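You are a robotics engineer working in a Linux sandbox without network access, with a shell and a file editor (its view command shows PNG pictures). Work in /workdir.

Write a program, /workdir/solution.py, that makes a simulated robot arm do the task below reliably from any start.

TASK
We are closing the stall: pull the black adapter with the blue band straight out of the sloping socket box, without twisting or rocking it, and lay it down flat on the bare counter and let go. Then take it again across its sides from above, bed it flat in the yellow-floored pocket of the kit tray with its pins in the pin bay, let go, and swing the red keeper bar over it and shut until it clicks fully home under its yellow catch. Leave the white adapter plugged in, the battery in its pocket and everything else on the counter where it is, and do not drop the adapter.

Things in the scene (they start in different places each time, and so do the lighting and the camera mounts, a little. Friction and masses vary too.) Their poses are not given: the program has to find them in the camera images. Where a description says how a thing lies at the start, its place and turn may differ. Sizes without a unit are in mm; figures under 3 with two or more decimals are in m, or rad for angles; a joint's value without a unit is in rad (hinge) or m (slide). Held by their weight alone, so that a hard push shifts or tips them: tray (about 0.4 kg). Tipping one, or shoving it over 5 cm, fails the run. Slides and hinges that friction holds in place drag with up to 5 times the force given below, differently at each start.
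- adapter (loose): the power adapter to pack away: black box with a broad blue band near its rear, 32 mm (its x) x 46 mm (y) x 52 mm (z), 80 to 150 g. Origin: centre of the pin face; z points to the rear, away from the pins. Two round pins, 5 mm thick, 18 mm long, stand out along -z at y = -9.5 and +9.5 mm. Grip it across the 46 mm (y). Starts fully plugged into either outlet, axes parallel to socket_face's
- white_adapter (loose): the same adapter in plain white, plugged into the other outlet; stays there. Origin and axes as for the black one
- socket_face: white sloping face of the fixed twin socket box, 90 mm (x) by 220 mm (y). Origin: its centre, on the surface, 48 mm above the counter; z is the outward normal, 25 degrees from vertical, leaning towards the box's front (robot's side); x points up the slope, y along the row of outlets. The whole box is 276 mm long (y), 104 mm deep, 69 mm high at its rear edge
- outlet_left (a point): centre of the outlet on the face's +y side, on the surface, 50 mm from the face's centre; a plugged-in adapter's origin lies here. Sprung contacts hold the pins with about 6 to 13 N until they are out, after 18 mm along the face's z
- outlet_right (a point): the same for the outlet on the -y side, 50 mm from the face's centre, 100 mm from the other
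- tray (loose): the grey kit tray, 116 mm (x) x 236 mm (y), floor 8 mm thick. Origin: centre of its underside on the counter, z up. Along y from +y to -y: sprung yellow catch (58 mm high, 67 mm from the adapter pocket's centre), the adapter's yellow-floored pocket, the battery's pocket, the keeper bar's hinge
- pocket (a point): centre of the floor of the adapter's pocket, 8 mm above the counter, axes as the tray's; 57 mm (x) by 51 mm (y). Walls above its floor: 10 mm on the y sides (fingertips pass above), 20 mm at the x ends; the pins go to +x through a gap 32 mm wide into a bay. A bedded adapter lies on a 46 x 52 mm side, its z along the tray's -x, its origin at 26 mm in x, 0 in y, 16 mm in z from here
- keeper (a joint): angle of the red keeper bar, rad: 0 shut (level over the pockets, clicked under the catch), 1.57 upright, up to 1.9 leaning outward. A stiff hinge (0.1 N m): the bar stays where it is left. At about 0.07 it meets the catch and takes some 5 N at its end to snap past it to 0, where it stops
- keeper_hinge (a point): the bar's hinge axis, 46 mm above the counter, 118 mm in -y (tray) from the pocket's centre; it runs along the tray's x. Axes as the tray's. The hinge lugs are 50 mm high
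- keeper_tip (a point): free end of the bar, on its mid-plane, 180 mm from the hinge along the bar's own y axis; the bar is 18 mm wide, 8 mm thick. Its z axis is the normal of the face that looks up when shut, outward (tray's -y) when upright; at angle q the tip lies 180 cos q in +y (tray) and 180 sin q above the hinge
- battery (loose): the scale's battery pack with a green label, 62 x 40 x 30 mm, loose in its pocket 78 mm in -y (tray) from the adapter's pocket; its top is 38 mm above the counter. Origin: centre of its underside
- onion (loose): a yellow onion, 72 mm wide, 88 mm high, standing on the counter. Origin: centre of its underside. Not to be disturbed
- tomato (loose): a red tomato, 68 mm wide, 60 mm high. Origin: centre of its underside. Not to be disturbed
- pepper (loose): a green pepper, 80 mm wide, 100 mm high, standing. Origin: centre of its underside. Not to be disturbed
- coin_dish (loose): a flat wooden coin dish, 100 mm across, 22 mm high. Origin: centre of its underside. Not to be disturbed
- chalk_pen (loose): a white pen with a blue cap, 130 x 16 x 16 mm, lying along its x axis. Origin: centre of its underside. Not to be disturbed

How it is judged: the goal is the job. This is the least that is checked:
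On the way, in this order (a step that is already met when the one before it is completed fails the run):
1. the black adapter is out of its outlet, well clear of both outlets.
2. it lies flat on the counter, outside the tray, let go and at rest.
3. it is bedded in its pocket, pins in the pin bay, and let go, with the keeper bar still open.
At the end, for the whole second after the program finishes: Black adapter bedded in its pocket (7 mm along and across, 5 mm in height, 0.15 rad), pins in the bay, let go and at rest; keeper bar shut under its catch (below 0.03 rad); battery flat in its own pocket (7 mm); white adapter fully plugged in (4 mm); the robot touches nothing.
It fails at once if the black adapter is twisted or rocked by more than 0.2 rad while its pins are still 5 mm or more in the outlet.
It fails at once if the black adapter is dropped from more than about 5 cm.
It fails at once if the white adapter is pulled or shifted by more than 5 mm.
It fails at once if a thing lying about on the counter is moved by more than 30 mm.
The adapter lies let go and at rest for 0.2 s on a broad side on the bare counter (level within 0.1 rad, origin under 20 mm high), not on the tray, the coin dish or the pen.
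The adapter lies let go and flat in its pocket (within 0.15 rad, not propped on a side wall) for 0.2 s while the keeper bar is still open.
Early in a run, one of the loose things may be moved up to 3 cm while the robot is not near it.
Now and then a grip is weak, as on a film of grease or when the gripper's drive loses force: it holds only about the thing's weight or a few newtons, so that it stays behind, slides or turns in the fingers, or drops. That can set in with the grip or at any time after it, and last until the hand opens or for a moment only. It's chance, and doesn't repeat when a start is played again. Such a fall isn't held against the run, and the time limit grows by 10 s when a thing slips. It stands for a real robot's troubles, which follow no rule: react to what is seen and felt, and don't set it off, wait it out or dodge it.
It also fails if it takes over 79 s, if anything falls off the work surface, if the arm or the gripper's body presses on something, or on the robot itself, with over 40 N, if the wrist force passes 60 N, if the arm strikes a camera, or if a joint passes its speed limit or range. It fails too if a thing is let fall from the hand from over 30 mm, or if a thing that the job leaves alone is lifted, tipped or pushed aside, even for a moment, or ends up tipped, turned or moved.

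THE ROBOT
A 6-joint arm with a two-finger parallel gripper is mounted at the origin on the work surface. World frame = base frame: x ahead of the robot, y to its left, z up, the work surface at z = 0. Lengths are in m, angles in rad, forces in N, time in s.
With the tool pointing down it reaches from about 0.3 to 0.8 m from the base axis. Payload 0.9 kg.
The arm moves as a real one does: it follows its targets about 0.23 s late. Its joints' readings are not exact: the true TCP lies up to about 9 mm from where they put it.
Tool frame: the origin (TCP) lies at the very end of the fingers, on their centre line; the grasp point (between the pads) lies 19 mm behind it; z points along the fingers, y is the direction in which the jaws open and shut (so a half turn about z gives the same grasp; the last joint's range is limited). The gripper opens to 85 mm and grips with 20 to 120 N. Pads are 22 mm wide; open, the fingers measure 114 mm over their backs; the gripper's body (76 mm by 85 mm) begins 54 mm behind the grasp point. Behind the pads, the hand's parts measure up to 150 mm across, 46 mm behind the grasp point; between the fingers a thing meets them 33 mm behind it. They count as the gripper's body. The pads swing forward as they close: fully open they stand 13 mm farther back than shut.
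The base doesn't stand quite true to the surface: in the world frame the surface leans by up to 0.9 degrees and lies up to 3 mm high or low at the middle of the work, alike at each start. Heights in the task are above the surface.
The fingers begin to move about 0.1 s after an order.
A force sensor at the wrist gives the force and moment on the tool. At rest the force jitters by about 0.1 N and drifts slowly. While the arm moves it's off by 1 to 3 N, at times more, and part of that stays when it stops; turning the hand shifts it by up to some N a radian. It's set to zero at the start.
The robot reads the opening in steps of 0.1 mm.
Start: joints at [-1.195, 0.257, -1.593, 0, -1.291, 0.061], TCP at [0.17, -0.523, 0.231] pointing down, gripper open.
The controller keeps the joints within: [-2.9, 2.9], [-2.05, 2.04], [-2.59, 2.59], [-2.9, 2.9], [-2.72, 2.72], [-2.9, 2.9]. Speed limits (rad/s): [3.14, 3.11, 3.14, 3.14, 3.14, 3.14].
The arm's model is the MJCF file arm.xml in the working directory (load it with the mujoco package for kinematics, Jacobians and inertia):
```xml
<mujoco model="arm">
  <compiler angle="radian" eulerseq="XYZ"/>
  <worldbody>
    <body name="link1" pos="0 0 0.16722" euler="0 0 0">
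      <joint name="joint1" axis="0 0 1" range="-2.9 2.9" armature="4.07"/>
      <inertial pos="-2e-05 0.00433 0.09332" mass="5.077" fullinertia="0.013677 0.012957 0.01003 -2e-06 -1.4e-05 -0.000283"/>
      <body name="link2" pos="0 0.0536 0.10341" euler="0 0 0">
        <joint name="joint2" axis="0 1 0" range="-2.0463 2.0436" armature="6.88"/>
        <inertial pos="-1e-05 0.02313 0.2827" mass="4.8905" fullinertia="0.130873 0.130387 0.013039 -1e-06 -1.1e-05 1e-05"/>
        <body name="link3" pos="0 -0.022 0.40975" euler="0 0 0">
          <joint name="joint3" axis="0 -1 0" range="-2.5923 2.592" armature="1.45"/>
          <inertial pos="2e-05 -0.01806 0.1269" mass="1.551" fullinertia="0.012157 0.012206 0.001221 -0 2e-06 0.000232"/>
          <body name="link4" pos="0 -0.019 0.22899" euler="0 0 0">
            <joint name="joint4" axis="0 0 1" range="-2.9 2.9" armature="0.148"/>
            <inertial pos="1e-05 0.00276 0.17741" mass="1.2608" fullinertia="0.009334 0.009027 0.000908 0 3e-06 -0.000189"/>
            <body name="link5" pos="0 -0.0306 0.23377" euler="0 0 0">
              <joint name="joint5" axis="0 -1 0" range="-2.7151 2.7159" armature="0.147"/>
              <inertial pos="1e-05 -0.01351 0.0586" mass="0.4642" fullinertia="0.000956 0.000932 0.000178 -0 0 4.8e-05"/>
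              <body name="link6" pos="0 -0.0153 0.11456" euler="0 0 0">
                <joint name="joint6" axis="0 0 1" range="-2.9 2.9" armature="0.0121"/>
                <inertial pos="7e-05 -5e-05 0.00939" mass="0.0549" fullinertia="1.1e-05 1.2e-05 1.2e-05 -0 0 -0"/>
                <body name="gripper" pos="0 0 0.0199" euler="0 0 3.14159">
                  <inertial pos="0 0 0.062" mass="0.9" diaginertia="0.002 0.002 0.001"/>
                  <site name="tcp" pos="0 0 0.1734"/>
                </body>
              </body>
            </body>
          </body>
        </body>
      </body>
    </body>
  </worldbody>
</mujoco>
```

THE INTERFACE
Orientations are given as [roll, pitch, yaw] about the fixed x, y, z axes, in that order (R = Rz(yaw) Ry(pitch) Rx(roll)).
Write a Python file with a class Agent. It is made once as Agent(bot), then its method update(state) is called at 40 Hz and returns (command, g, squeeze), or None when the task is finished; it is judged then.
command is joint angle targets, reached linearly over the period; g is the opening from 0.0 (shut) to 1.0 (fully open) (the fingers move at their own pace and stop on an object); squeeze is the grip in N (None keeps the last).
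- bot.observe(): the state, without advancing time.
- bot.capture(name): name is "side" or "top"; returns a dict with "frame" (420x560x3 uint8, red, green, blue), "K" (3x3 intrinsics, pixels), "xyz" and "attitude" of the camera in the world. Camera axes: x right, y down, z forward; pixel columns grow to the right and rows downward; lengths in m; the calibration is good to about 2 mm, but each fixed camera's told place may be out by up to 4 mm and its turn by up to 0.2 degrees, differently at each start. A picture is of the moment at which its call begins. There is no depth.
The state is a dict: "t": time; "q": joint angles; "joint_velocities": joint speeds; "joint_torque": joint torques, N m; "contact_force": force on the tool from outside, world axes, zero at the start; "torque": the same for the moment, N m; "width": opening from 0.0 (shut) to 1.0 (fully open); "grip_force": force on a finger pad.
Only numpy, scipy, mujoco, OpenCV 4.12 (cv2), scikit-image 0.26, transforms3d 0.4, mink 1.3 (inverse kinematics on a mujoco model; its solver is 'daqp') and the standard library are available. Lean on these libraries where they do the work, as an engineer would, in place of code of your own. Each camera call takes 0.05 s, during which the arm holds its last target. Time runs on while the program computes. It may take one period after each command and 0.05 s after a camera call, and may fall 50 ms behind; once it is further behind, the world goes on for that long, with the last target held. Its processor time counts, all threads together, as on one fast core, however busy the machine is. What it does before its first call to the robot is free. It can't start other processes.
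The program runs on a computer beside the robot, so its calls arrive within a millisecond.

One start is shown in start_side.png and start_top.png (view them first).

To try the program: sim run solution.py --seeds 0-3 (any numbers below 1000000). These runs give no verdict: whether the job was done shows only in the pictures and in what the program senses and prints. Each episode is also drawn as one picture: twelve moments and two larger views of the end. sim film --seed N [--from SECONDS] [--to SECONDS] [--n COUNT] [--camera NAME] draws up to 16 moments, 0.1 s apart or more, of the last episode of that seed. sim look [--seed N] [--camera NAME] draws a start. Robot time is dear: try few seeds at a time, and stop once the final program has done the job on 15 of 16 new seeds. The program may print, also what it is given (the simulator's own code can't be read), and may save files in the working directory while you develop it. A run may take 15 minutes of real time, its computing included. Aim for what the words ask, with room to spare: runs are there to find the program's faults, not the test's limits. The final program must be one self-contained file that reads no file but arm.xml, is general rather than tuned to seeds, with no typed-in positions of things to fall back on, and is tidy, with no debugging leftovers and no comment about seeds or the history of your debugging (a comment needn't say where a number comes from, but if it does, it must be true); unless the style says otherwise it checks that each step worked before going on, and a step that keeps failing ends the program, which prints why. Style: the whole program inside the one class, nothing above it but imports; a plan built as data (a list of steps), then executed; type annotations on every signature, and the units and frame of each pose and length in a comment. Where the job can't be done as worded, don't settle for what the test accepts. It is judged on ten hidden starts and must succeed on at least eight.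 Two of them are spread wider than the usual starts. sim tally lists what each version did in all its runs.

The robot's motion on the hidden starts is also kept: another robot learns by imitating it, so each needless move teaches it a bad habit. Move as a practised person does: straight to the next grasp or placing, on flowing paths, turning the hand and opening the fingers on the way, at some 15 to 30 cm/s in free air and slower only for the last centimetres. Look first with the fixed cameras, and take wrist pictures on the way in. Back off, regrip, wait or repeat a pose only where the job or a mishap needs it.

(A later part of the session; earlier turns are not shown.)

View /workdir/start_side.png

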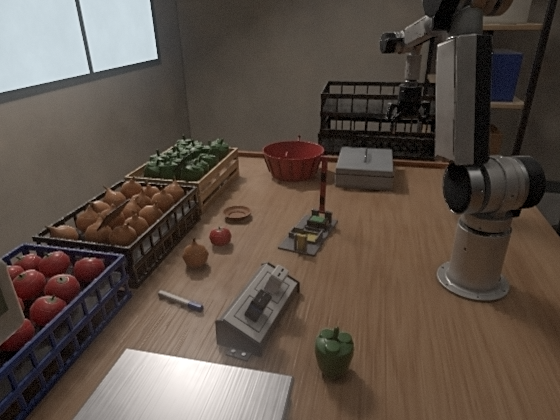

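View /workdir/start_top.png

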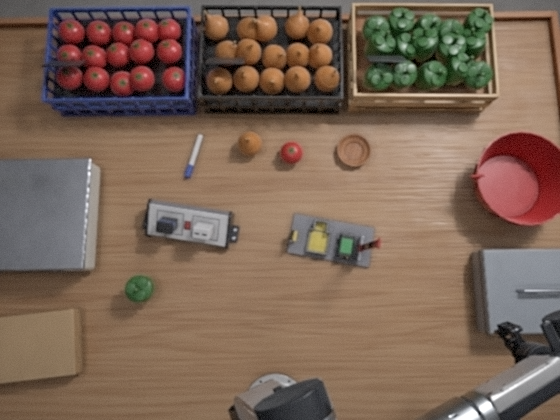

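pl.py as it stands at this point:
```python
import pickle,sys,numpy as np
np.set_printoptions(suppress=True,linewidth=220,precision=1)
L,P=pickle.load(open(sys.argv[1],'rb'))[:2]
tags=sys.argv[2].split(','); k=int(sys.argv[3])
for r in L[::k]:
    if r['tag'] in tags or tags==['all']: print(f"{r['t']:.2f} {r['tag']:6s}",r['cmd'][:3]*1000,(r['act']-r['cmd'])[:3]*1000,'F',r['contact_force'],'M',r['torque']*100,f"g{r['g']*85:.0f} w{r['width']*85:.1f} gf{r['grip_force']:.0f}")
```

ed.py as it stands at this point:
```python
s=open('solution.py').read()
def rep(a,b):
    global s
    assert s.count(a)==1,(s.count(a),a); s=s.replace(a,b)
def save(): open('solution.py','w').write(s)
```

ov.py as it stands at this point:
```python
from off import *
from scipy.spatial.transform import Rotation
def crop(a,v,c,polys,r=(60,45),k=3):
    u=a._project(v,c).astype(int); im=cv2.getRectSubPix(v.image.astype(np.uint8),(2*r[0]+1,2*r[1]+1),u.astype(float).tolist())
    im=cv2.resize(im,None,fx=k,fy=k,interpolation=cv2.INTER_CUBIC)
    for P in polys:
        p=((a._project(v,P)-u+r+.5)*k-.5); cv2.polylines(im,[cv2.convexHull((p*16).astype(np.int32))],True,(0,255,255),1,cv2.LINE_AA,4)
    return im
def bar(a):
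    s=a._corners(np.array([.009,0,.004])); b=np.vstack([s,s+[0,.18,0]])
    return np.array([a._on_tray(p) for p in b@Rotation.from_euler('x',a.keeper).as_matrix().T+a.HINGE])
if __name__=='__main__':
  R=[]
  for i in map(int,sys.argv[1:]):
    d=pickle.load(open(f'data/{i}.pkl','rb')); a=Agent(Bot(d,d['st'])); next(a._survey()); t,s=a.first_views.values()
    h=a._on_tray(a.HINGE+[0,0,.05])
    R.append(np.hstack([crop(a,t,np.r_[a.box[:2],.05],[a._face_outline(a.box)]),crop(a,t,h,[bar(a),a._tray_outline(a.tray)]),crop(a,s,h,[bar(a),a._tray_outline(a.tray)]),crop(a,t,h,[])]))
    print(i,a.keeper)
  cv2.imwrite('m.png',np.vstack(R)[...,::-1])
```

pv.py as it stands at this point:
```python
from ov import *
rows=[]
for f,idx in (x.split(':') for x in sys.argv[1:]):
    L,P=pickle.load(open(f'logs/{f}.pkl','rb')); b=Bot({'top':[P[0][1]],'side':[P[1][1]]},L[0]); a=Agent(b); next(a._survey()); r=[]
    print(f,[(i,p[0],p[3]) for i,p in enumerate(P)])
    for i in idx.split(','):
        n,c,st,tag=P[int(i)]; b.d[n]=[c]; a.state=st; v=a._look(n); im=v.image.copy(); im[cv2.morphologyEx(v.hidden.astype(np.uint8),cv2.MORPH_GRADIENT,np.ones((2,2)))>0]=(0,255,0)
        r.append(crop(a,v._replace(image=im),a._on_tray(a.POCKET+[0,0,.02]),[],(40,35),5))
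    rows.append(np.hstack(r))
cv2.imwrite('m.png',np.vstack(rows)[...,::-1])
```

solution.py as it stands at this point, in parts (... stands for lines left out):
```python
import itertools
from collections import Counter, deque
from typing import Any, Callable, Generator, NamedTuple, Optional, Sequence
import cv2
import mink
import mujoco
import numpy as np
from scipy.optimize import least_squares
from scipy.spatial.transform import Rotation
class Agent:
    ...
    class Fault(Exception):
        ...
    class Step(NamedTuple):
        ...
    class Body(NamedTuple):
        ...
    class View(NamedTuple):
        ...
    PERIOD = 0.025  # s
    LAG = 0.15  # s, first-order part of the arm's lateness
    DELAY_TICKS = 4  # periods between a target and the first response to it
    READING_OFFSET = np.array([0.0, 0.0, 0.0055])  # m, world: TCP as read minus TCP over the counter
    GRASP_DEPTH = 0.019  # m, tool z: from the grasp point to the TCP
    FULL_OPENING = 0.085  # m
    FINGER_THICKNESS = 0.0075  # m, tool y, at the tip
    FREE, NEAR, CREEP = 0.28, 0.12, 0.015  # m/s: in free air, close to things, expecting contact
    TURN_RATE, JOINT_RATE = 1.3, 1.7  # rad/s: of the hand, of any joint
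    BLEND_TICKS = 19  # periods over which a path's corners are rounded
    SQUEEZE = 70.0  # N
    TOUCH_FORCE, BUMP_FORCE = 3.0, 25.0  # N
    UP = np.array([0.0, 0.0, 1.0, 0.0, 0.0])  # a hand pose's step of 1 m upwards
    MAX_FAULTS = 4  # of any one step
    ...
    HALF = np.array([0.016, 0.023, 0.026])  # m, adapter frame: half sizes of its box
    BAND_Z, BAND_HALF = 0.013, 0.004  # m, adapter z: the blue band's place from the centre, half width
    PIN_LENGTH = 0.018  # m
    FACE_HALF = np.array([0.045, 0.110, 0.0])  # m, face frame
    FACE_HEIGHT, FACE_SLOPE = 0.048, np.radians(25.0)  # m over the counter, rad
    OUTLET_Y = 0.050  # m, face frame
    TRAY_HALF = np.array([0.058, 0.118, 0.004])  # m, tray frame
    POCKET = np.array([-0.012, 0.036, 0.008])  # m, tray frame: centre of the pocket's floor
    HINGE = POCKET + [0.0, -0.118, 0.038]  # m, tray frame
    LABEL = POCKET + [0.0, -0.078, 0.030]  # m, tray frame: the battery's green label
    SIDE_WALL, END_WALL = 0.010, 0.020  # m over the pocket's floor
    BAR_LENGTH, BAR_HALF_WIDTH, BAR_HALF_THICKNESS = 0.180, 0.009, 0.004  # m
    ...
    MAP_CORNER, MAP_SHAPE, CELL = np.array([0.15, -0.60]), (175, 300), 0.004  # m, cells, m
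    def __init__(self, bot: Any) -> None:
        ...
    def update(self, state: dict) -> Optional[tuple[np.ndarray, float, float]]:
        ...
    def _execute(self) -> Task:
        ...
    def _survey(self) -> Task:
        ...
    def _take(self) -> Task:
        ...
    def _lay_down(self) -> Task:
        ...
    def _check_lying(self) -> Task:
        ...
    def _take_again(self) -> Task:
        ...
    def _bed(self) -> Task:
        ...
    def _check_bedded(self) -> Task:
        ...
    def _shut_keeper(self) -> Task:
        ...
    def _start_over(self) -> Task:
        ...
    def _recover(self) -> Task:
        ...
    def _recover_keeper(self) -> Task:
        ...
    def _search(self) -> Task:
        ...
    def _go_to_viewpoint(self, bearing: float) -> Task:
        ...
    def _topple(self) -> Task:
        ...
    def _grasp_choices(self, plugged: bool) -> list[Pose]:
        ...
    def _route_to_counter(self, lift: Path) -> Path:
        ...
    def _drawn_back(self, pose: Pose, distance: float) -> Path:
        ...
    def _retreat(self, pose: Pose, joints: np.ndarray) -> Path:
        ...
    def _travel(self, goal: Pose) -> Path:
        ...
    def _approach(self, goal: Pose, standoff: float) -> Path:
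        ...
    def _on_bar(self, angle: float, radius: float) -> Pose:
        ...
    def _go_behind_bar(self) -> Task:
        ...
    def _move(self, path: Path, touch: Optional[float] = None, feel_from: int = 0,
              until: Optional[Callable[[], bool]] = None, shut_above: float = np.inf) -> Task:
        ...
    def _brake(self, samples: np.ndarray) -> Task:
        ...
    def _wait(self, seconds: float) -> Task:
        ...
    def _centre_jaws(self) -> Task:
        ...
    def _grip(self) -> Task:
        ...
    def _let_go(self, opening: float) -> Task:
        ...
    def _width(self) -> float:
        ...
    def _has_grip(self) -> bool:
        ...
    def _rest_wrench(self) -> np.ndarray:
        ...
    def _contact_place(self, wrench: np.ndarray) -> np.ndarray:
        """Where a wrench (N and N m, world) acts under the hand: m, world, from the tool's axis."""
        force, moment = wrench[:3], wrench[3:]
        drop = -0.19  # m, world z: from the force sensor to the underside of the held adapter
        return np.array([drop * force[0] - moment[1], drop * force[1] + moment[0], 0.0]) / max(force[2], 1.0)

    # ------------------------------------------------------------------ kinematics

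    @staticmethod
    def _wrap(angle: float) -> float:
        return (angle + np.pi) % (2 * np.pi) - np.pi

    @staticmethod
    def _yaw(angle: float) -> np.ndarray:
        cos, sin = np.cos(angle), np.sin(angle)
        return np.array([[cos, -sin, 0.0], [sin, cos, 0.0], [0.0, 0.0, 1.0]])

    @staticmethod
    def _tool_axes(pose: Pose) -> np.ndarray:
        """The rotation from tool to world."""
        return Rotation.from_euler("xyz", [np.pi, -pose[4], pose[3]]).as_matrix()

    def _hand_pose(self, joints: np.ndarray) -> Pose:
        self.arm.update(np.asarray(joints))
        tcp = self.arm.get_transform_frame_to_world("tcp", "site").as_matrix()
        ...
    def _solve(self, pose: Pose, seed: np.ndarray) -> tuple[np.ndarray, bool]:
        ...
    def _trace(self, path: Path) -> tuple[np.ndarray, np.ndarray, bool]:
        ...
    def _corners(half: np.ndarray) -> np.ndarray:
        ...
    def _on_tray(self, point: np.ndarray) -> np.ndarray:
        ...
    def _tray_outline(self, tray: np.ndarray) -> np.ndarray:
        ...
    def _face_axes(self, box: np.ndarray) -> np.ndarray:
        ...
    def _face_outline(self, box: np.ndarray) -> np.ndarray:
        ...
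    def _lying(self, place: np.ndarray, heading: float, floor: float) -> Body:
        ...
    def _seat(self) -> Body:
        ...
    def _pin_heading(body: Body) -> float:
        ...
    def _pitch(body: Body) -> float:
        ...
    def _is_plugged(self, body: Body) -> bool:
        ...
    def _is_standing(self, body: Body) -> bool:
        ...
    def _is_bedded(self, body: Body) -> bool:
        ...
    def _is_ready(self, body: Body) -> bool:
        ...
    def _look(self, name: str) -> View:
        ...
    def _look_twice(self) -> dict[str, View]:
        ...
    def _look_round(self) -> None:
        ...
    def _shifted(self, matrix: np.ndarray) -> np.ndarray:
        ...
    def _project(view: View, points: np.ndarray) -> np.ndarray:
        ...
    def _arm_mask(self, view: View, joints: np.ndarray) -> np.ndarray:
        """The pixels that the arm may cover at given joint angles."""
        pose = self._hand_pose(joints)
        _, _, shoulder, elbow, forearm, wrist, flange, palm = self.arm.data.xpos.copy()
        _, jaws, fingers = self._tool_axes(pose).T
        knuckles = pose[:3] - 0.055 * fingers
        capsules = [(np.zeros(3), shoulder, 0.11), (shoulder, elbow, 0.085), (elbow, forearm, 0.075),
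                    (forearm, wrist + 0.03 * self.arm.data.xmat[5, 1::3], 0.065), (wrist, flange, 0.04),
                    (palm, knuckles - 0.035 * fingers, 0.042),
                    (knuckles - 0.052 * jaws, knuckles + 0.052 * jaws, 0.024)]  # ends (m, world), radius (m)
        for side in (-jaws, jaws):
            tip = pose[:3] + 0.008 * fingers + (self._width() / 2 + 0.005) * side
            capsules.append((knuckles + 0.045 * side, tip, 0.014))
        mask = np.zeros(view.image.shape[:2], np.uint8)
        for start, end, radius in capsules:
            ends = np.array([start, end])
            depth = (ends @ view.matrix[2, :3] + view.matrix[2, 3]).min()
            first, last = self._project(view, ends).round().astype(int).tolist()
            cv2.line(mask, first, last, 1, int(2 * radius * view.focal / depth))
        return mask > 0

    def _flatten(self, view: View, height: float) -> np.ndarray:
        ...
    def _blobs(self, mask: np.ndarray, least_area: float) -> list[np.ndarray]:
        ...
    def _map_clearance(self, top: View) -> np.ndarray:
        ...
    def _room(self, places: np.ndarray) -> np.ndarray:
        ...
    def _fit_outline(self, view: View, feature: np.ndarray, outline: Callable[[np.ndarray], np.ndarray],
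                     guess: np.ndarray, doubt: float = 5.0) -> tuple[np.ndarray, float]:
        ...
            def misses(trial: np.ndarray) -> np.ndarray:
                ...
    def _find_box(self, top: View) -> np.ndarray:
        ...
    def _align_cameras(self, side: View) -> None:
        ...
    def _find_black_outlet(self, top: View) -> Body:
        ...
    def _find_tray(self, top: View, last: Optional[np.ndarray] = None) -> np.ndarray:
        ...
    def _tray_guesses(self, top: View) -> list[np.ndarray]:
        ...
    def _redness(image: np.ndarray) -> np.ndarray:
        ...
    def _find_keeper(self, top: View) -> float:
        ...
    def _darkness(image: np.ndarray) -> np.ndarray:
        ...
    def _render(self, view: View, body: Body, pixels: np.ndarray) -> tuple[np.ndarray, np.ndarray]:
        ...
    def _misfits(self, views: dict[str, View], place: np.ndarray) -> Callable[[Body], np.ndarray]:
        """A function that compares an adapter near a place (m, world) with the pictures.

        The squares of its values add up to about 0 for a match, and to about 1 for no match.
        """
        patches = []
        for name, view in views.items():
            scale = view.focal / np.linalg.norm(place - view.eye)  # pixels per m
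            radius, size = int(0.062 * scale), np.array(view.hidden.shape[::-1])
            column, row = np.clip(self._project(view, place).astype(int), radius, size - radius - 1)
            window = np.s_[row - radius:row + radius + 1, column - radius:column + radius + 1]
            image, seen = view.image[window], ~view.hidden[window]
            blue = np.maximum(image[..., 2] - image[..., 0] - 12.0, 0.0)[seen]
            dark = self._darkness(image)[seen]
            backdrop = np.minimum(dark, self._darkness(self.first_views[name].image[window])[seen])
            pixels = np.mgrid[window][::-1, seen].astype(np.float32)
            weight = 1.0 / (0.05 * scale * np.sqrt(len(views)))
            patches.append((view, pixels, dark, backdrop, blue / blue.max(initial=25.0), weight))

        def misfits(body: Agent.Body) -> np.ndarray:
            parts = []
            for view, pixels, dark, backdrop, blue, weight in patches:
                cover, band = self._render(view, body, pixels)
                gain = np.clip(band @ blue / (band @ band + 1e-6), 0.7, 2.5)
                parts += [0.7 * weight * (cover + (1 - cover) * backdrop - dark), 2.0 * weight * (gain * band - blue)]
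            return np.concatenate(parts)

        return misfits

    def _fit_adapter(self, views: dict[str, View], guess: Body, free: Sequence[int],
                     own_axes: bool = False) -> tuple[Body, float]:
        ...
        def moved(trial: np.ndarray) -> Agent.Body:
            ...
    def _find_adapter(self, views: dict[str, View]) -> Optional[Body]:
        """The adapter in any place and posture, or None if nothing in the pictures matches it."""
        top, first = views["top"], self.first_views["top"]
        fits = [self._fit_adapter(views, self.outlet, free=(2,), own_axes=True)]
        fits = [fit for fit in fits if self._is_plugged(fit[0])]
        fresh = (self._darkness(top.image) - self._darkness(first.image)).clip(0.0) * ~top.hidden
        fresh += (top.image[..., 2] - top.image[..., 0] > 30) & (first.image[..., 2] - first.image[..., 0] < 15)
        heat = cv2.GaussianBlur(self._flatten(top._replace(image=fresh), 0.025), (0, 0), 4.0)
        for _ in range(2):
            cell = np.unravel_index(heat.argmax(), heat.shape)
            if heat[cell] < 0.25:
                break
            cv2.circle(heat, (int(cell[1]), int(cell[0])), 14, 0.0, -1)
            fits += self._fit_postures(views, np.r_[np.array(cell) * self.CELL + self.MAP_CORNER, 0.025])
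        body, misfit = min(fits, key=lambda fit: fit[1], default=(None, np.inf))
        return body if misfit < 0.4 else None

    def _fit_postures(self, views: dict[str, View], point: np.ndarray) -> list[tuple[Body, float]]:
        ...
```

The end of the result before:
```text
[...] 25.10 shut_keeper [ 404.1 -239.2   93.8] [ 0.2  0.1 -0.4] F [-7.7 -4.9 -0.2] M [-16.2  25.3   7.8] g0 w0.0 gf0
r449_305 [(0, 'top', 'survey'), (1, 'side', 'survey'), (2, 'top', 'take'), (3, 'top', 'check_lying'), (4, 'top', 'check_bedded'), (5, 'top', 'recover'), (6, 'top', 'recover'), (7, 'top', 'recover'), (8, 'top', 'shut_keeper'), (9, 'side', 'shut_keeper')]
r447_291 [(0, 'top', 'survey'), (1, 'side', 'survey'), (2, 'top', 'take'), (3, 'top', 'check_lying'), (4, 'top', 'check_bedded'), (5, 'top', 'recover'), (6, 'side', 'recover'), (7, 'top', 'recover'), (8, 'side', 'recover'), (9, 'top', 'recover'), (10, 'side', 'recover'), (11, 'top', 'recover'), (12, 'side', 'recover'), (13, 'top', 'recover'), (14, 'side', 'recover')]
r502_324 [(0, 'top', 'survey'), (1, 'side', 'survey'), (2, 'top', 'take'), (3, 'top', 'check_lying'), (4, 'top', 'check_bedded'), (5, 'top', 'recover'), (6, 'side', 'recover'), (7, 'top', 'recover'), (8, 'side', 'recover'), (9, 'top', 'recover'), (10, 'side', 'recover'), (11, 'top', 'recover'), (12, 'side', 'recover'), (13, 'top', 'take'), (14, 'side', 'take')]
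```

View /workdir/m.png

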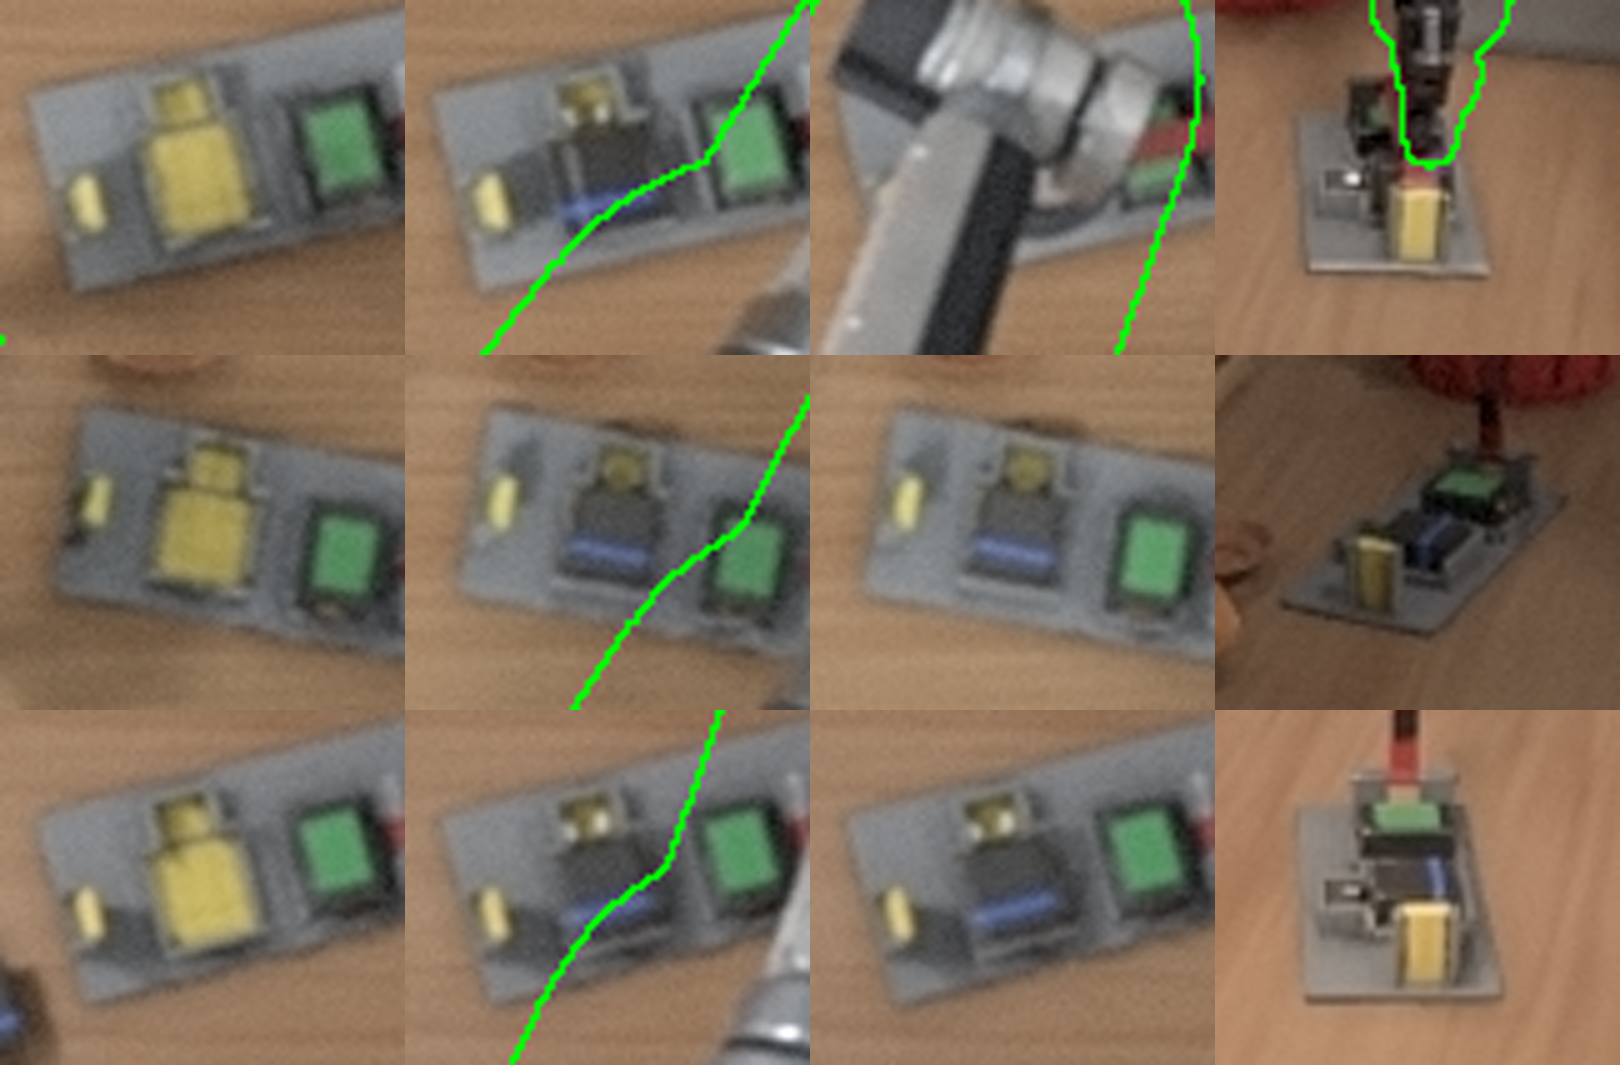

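```bash
cd /workdir; python pl.py logs/r449_305.pkl shut_keeper 1 | awk '$1>25.4 && $1<26.3'; sim film --seed 0 --from 19.3 --to 21.5 --n 6 --camera side
```

View /workdir/pics/film_27_0.png

```text
25.43 shut_keeper [ 403.6 -236.7   86.3] [ 0.4 -1.7  5.1] F [-7.8 -4.6 -0.3] M [-15.7  25.5   7.1] g0 w0.0 gf0
25.45 shut_keeper [ 403.5 -236.5   85.4] [ 0.4 -1.6  5.1] F [-7.9 -4.6 -0.1] M [-15.1  25.6   7.4] g0 w0.0 gf0
25.48 shut_keeper [ 403.5 -236.3   84.6] [ 0.4 -1.5  4.9] F [-7.6 -4.6 -0.1] M [-15.9  26.6   7.6] g0 w0.0 gf0
25.50 shut_keeper [ 403.4 -236.2   83.9] [ 0.3 -1.2  4.5] F [-7.6 -4.5  0.1] M [-14.   26.8   7.8] g0 w0.0 gf0
25.52 shut_keeper [ 403.4 -236.1   83.3] [ 0.2 -0.9  3.9] F [-7.5 -4.9 -0.4] M [-13.9  26.7   8.2] g0 w0.0 gf0
25.55 shut_keeper [ 403.4 -236.    82.8] [ 0.1 -0.6  3.2] F [-7.6 -5.  -0.5] M [-15.5  25.8   7.8] g0 w0.0 gf0
25.57 shut_keeper [ 403.4 -236.    82.3] [-0.  -0.3  2.6] F [-7.1 -4.9 -0.7] M [-15.4  24.6   7.5] g0 w0.0 gf0
25.60 shut_keeper [ 403.4 -235.9   81.9] [-0.1 -0.1  1.9] F [-7.3 -5.1 -0.7] M [-14.8  25.    7.8] g0 w0.0 gf0
25.62 shut_keeper [ 403.4 -235.9   81.6] [-0.2  0.1  1.4] F [-8.1 -4.8 -0.1] M [-14.1  26.5   7.7] g0 w0.0 gf0
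25.65 shut_keeper [ 403.4 -235.9   81.2] [-0.3  0.2  1.1] F [-7.8 -4.5 -0.4] M [-15.   25.6   7.3] g0 w0.0 gf0
25.68 shut_keeper [ 403.4 -235.9   80.8] [-0.3  0.2  0.9] F [-8.  -4.4 -0. ] M [-14.8  26.    8.1] g0 w0.0 gf0
25.70 shut_keeper [ 403.4 -235.8   80.4] [-0.2  0.2  0.9] F [-8.2 -4.9  0.3] M [-15.5  26.5   7.4] g0 w0.0 gf0
25.73 shut_keeper [ 403.4 -235.8   80.1] [-0.1  0.2  0.9] F [-8.4 -4.5  0.4] M [-14.9  27.    7.9] g0 w0.0 gf0
25.75 shut_keeper [ 403.3 -235.8   79.7] [-0.1  0.1  1. ] F [-8.1 -4.5  0.7] M [-14.3  26.2   7.5] g0 w0.0 gf0
25.77 shut_keeper [ 403.3 -235.8   79.3] [0.  0.  1.2] F [-8.  -4.3  0.6] M [-14.7  26.2   7.4] g0 w0.0 gf0
25.80 shut_keeper [ 403.3 -235.7   78.9] [ 0.1 -0.   1.3] F [-8.2 -4.7  0.1] M [-15.1  26.    7.8] g0 w0.0 gf0
25.82 shut_keeper [ 403.3 -235.7   78.6] [ 0.2 -0.1  1.5] F [-8.1 -4.7  0.2] M [-15.1  26.3   7. ] g0 w0.0 gf0
25.85 shut_keeper [ 403.3 -235.7   78.2] [ 0.2 -0.1  1.6] F [-7.9 -4.8  0.2] M [-15.3  26.9   7.7] g0 w0.0 gf0
25.88 shut_keeper [ 403.3 -235.7   77.8] [ 0.2 -0.2  1.7] F [-8.1 -4.5  0.2] M [-15.8  26.5   8. ] g0 w0.0 gf0
25.90 shut_keeper [ 403.3 -235.6   77.4] [ 0.2 -0.2  1.7] F [-8.  -4.2  1.7] M [-10.4  27.1   7. ] g0 w0.0 gf1
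25.93 shut_keeper [ 403.3 -235.6   77.1] [ 0.2 -0.2  1.9] F [-8.6 -3.7  7.4] M [ 7.6 42.   7.2] g0 w0.0 gf4
25.95 shut_keeper [ 403.3 -235.6   76.7] [ 0.3 -0.2  2.1] F [-8.5 -3.2 10.1] M [18.2 46.4  7.4] g0 w0.0 gf5
25.98 shut_keeper [ 403.3 -235.6   76.3] [ 0.3 -0.3  2.3] F [-9.5 -2.8  9.6] M [26.5 54.   7.5] g0 w0.0 gf5
26.00 shut_keeper [ 403.3 -235.5   75.9] [ 0.3 -0.3  2.4] F [-9.4 -2.3  9.6] M [35.5 58.6  7.3] g0 w0.0 gf4
26.02 shut_keeper [ 403.3 -235.5   75.6] [ 0.3 -0.3  2.5] F [-9.5 -2.3  9.2] M [32.8 57.4  8.3] g0 w0.0 gf4
26.05 shut_keeper [ 403.3 -235.5   75.2] [ 0.3 -0.3  2.5] F [-10.   -2.3  13.1] M [39.4 68.5  8. ] g0 w0.0 gf6
26.07 shut_keeper [ 403.6 -235.7   78.6] [ 0.   0.  -1.2] F [-10.7  -1.8  18.2] M [49.3 87.6  8.6] g0 w0.0 gf9
26.10 shut_keeper [ 403.6 -235.7   78.6] [ 0.   0.  -1.4] F [-11.3  -1.9  22.3] M [51.  99.9  8.6] g0 w0.0 gf11
26.12 shut_keeper [ 403.6 -235.7   78.7] [ 0.   0.  -1.5] F [-11.   -2.4  20.5] M [37.7 94.1  9.2] g0 w0.0 gf10
26.15 shut_keeper [ 403.6 -235.7   78.9] [ 0.   0.  -1.6] F [-11.1  -2.6  20.5] M [38.2 93.9  8. ] g0 w0.0 gf10
26.18 shut_keeper [ 403.6 -235.7   79.2] [ 0.  0. -2.] F [-11.   -2.4  20.3] M [38.5 94.4  8.6] g0 w0.0 gf10
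26.20 shut_keeper [ 403.6 -235.7   79.8] [ 0.   0.  -2.6] F [-11.2  -2.6  20.4] M [37.8 94.7  8.2] g0 w0.0 gf10
26.23 shut_keeper [ 403.6 -235.7   80.7] [ 0.   0.  -3.5] F [-10.8  -2.6  20.4] M [36.5 90.4  7.8] g0 w0.0 gf10
26.25 shut_keeper [ 403.6 -235.7   82. ] [-0.   0.1 -4.8] F [-9.1 -3.4 19. ] M [21.8 58.   7.8] g0 w0.0 gf9
26.27 shut_keeper [ 403.6 -235.7   83.8] [-0.1  0.1 -6.5] F [-7.7 -4.5 13.6] M [-2.3 26.4  7.2] g0 w-0.0 gf7
picture: /workdir/pics/part_0_0.png
```

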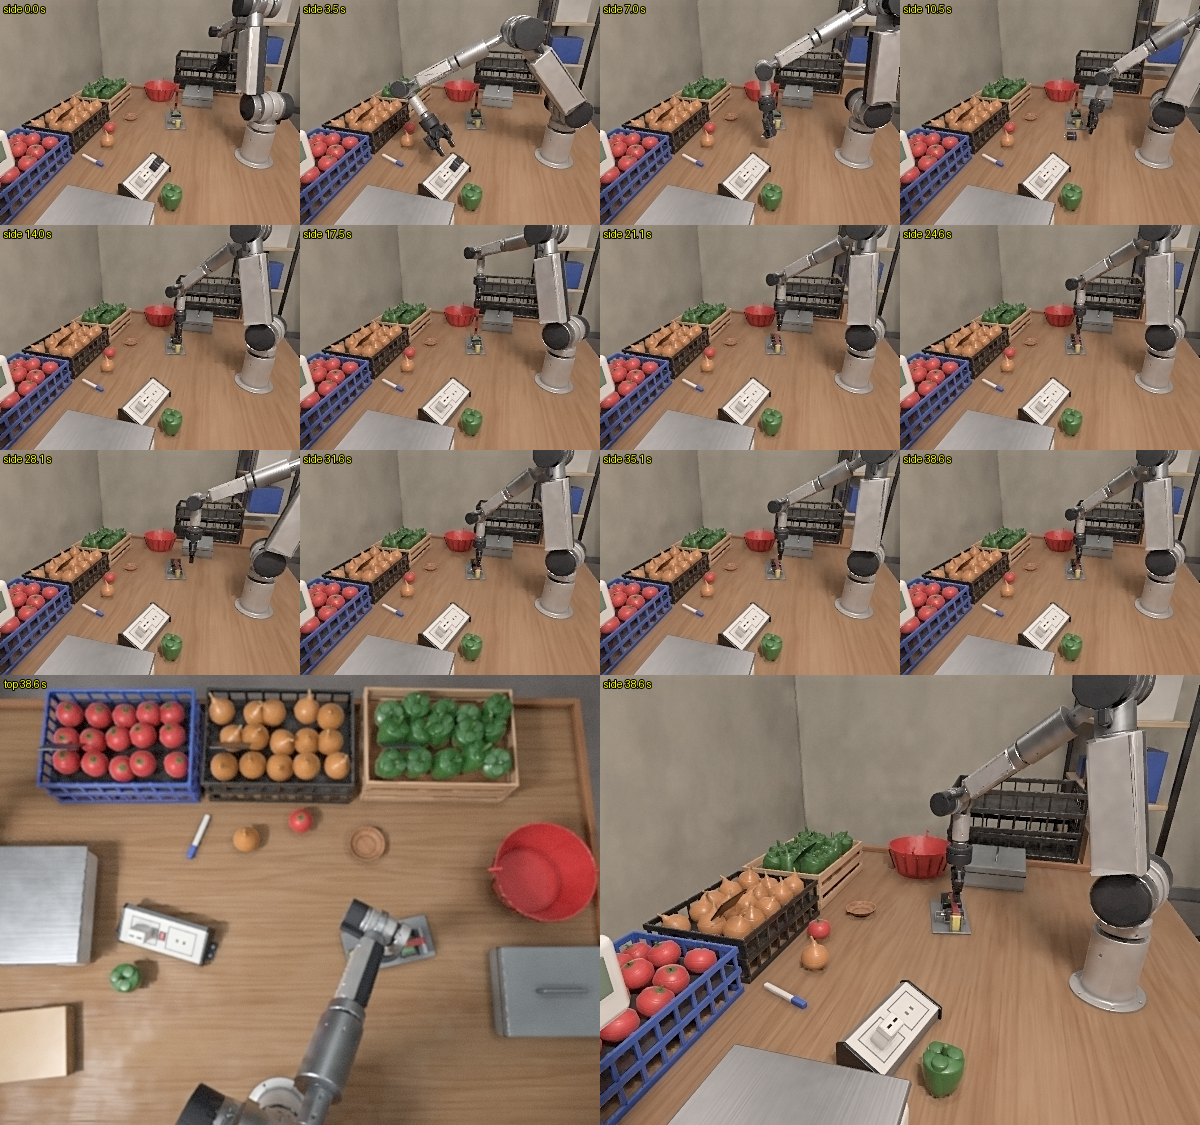

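```bash
cd /workdir; python - <<'E'
from ed import *
rep('''    @staticmethod
    def _darkness(image: np.ndarray) -> np.ndarray:
        """1 where a picture is as dark as the adapter, 0 where it is no darker than a shadow."""
        return np.clip((0.64 - image[..., 0] / np.percentile(image[..., 0], 70)) / 0.18, 0.0, 1.0)
''','''    @staticmethod
    def _darkness(view: View) -> np.ndarray:
        """1 where a picture is as dark as the adapter, 0 where it is no darker than a shadow."""
        red = view.image[..., 0]
        coarse = cv2.medianBlur(cv2.dilate(red[::8, ::8].astype(np.uint8), np.ones((2, 2), np.uint8)), 15)
        around = cv2.resize(coarse, red.shape[::-1]) + np.float32(1.0)
        return np.clip((0.68 - red / around) / 0.18, 0.0, 1.0)
''')
rep('''            dark = self._darkness(image)[seen]
            backdrop = np.minimum(dark, self._darkness(self.first_views[name].image[window])[seen])
''','''            dark = self._darkness(view)[window][seen]
            # Dark around the adapter is partly put down to shadow, wholly so if it was there before.
            backdrop = np.clip(self._darkness(self.first_views[name])[window][seen], 0.5 * dark, dark)
''')
rep("self._darkness(top.image) - self._darkness(first.image)","self._darkness(top) - self._darkness(first)")
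rep("(elbow, forearm, 0.075),","(elbow, forearm, 0.065),")
rep("(forearm, wrist + 0.03 * self.arm.data.xmat[5, 1::3], 0.065), (wrist, flange, 0.04),","(forearm, housing, 0.045), (housing, wrist, 0.045), (wrist, flange, 0.038),")
rep("        _, jaws, fingers = self","        housing = wrist + 0.055 * self.arm.data.xmat[5, 1::3]\n        _, jaws, fingers = self")
save()
E
cat > fv.py <<'E'
from ov import *
def load(f):
    L,P=pickle.load(open(f'logs/{f}.pkl','rb')); b=Bot({'top':[P[0][1]],'side':[P[1][1]]},L[0]); a=Agent(b); next(a._survey())
    def look(i):
        n,c,st,tag=P[i]; b.d[n]=[c]; a.state=st; return a._look(n)
    return a,look,L,P
def tile(a,name,v,body,r=26,k=5):
    u=a._project(v,body.centre).astype(int); w=np.s_[u[1]-r:u[1]+r,u[0]-r:u[0]+r]; im=v.image[w]
    px=np.mgrid[w][::-1].reshape(2,-1).astype(np.float32); c,b=a._render(v,body,px); bl=np.maximum(im[...,2]-im[...,0]-12,0); bl/=bl.max(initial=25)
    f=np.dstack([a._darkness(v)[w]*.6,v.hidden[w]*.3,bl])*255; m=np.dstack([c.reshape(2*r,-1)*.6,bl*0,b.reshape(2*r,-1)])*255
    return cv2.resize(np.hstack([im,f,m]).clip(0,255).astype(np.uint8),None,fx=k,fy=k,interpolation=cv2.INTER_NEAREST)
if __name__=='__main__':
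  R=[];M=[]
  for f in('r449_305','r447_291','r502_324'):
    a,look,L,P=load(f); v=look(3); rel=[r for r in L if r['tag']=='lay_down'][-1]['act']
    b,m=a._fit_adapter({'top':v},a._lying(rel[:2],rel[3],0),(0,1,5)); t=[tile(a,'top',v,b)]; print(m)
    v=look(4); b,m=a._fit_adapter({'top':v},a._seat(),(0,1,5)); t.append(tile(a,'top',v,b)); print(m,(b.centre-a._seat().centre)@a._yaw(a.tray[2])*1000); R.append(np.hstack(t))
    im=v.image.copy(); im[cv2.morphologyEx(v.hidden.astype(np.uint8),cv2.MORPH_GRADIENT,np.ones((2,2)))>0]=(0,255,0); M.append(im[:,20:540])
    if P[6][0]=='side':
        V={'top':look(5),'side':look(6)}; b=a._find_adapter(V); print('found',b); 
        if b is None: b=a._seat()
        print([round(np.square(a._misfits({n:V[n]},b.centre)(x)).sum(),2) for n in V for x in (b,a._seat())])
        R.append(np.hstack([tile(a,n,V[n],b) for n in V]))
  cv2.imwrite('m.png',np.vstack(R+[np.hstack(M).astype(np.uint8)])[...,::-1])
E
python fv.py
```

View /workdir/m.png

```text
0.12256263632259272
0.1613099198535875 [-0.416  3.764  0.   ]
0.1067273803120254
0.11055888214239454 [-0.906 -0.368  0.   ]
found Body(centre=array([ 0.583, -0.258,  0.024]), axes=array([[ 0.   ,  0.228, -0.974],
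       [-0.   ,  0.974,  0.228],
       [ 1.   ,  0.   ,  0.   ]]))
[np.float64(0.12), np.float64(0.14), np.float64(0.19), np.float64(0.2)]
0.1187983727287371
0.1155894982218665 [0.031 1.041 0.   ]
found Body(centre=array([ 0.483, -0.091,  0.041]), axes=array([[ 0.   , -0.178, -0.984],
       [ 0.   ,  0.984, -0.178],
       [ 1.   ,  0.   ,  0.   ]]))
[np.float64(0.15), np.float64(0.13), np.float64(0.23), np.float64(0.29)]
```

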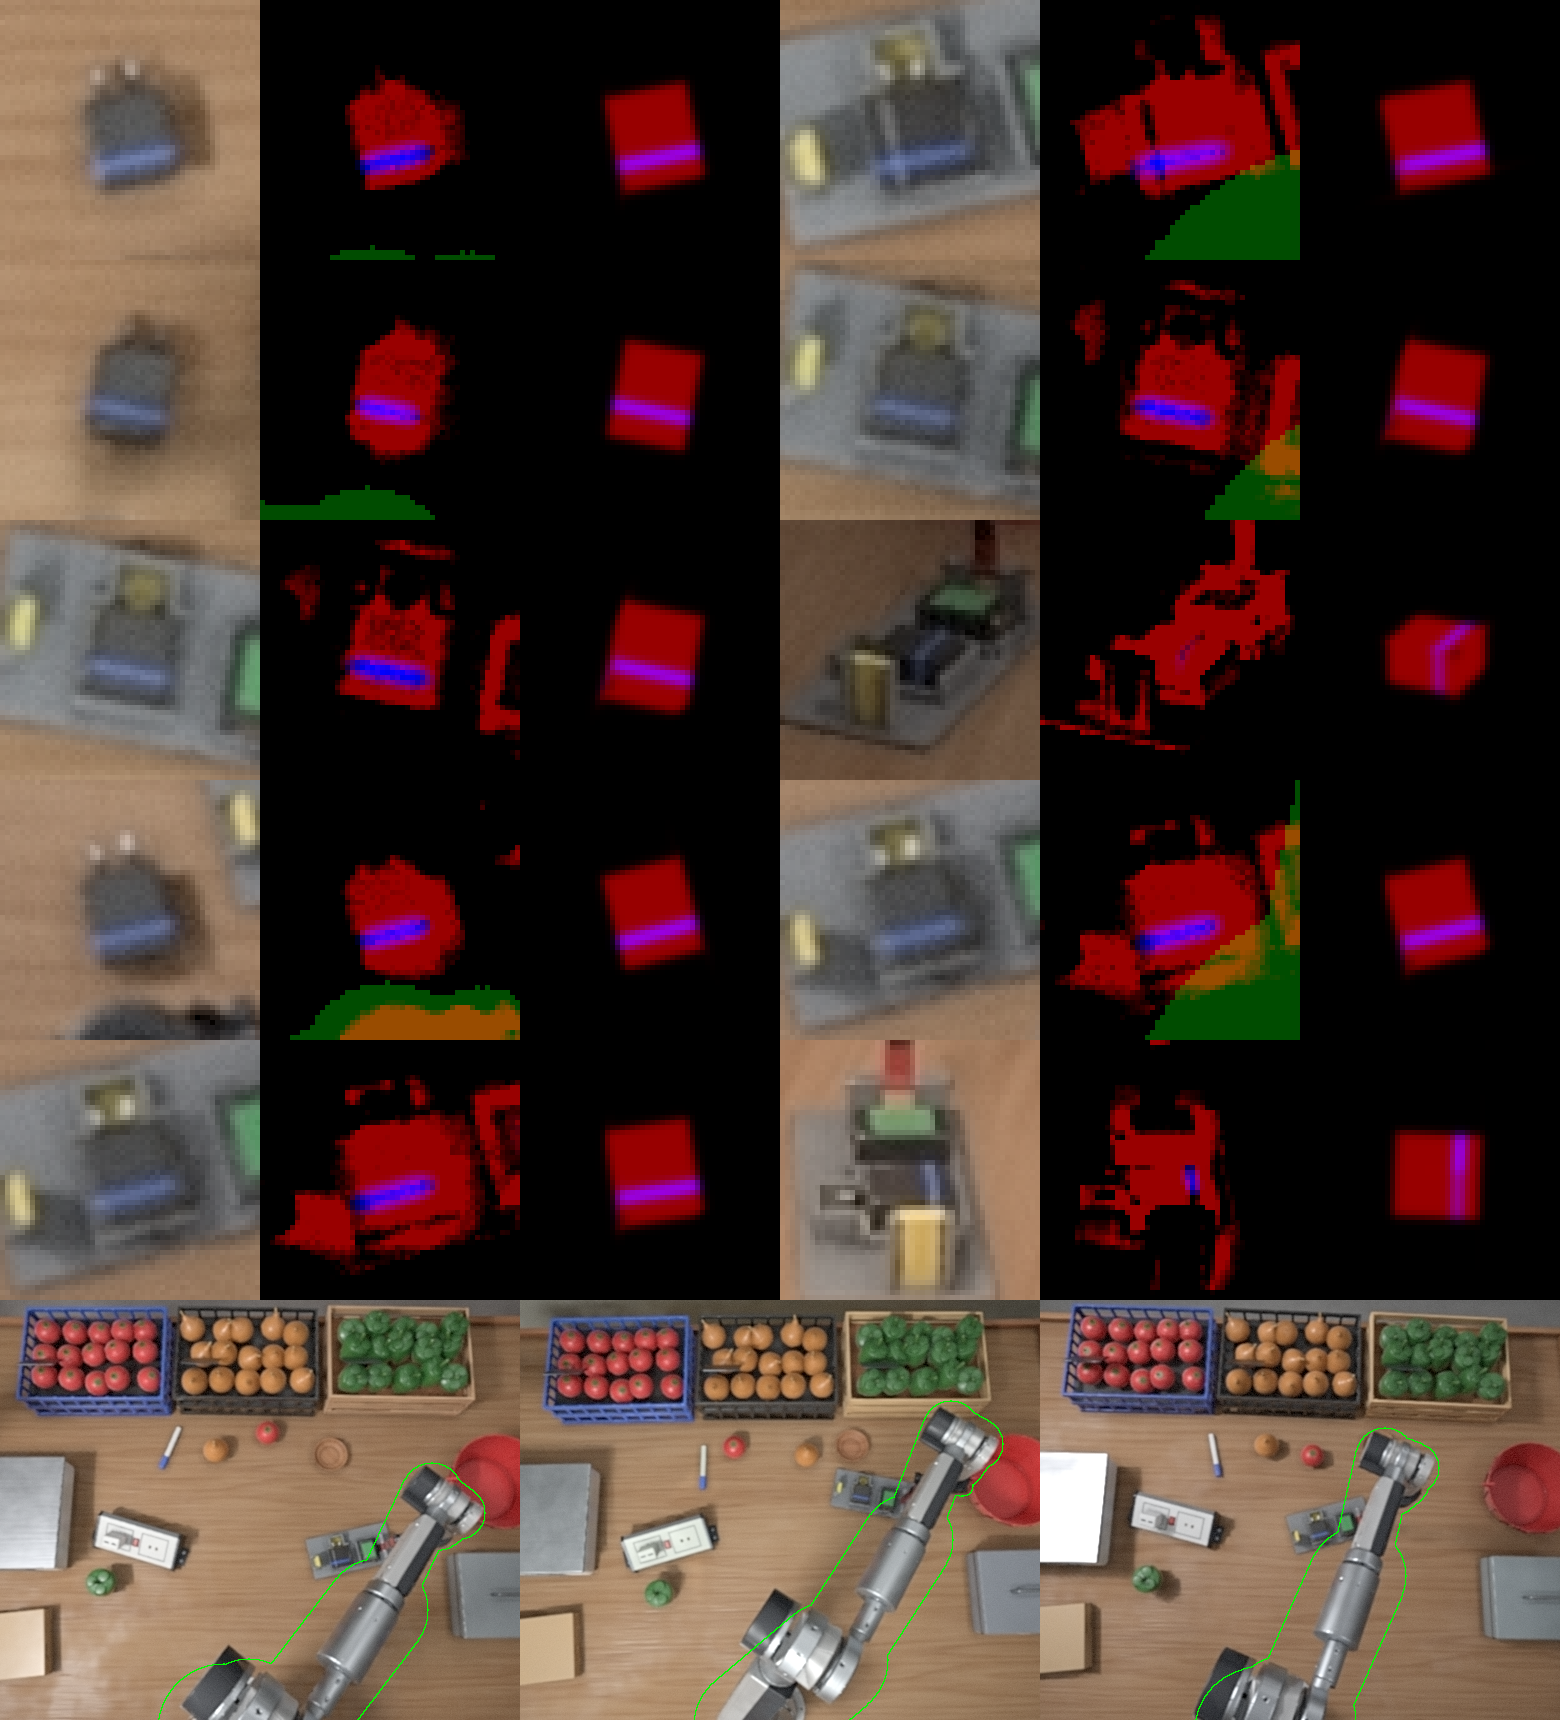

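```bash
cd /workdir; cat > cmp.py <<'E'
from fv import *
from scipy.optimize import least_squares
import glob
def alt(a,v,b,mode):
    u=a._project(v,b.centre).astype(int); r=17; w=np.s_[u[1]-r:u[1]+r+1,u[0]-r:u[0]+r+1]; im=v.image[w]; seen=~v.hidden[w]
    px=np.mgrid[w][::-1,seen].astype(np.float32); I=im[seen]; wood=np.median(a.first_views['top'].image[w].reshape(-1,3),0)
    f={0:np.maximum(I[:,2]-I[:,0]-12,0),1:I[:,2]-I[:,0]*wood[2]/wood[0],2:I@np.cross(wood,[1,1,1])/-50}[mode]; h=a._pin_heading(b)
    def res(p):
        c,bd=a._render(v,a._lying(b.centre[:2]+(p[:2]-10)*.003,h+(p[2]-10)*.1,0),px); A=np.c_[bd,c,c*0+1] if mode==1 else np.c_[bd,c*0+1]
        return A@np.linalg.lstsq(A,f,rcond=None)[0]-f
    p=least_squares(res,[10.]*3,diff_step=2e-3).x-10
    return np.r_[p[:2]*3@a._yaw(h)[:2,:2],p[2]*.1+h]
for f in sorted(glob.glob('logs/r*.pkl')):
    a,look,L,P=load(f[5:-4]); v=look(3); rel=[r for r in L if r['tag']=='lay_down'][-1]['act']
    b,m=a._fit_adapter({'top':v},a._lying(rel[:2],rel[3],0),(0,1,5))
    print(f,((b.centre[:2]-rel[:2])@a._yaw(rel[3])[:2,:2]*1000).round(1),round(a._pin_heading(b)-rel[3],3),*[(alt(a,v,b,k)-[0,0,rel[3]]).round(2) for k in range(3)])
E
python cmp.py
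```

```text
logs/r447_291.pkl [-2.1 -0.6] -0.008 [ 0.    2.04 -0.  ] [ 0.21  2.96 -0.  ] [-0.41  2.71 -0.02]
logs/r449_305.pkl [ 3.  -2.5] -0.016 [-0.04  2.47 -0.  ] [-0.26  3.52  0.01] [-0.47  3.26 -0.  ]
logs/r502_324.pkl [ 3.5 -5.5] -0.001 [0.17 1.43 0.  ] [ 0.38  3.17 -0.  ] [-0.12  2.55 -0.  ]
```

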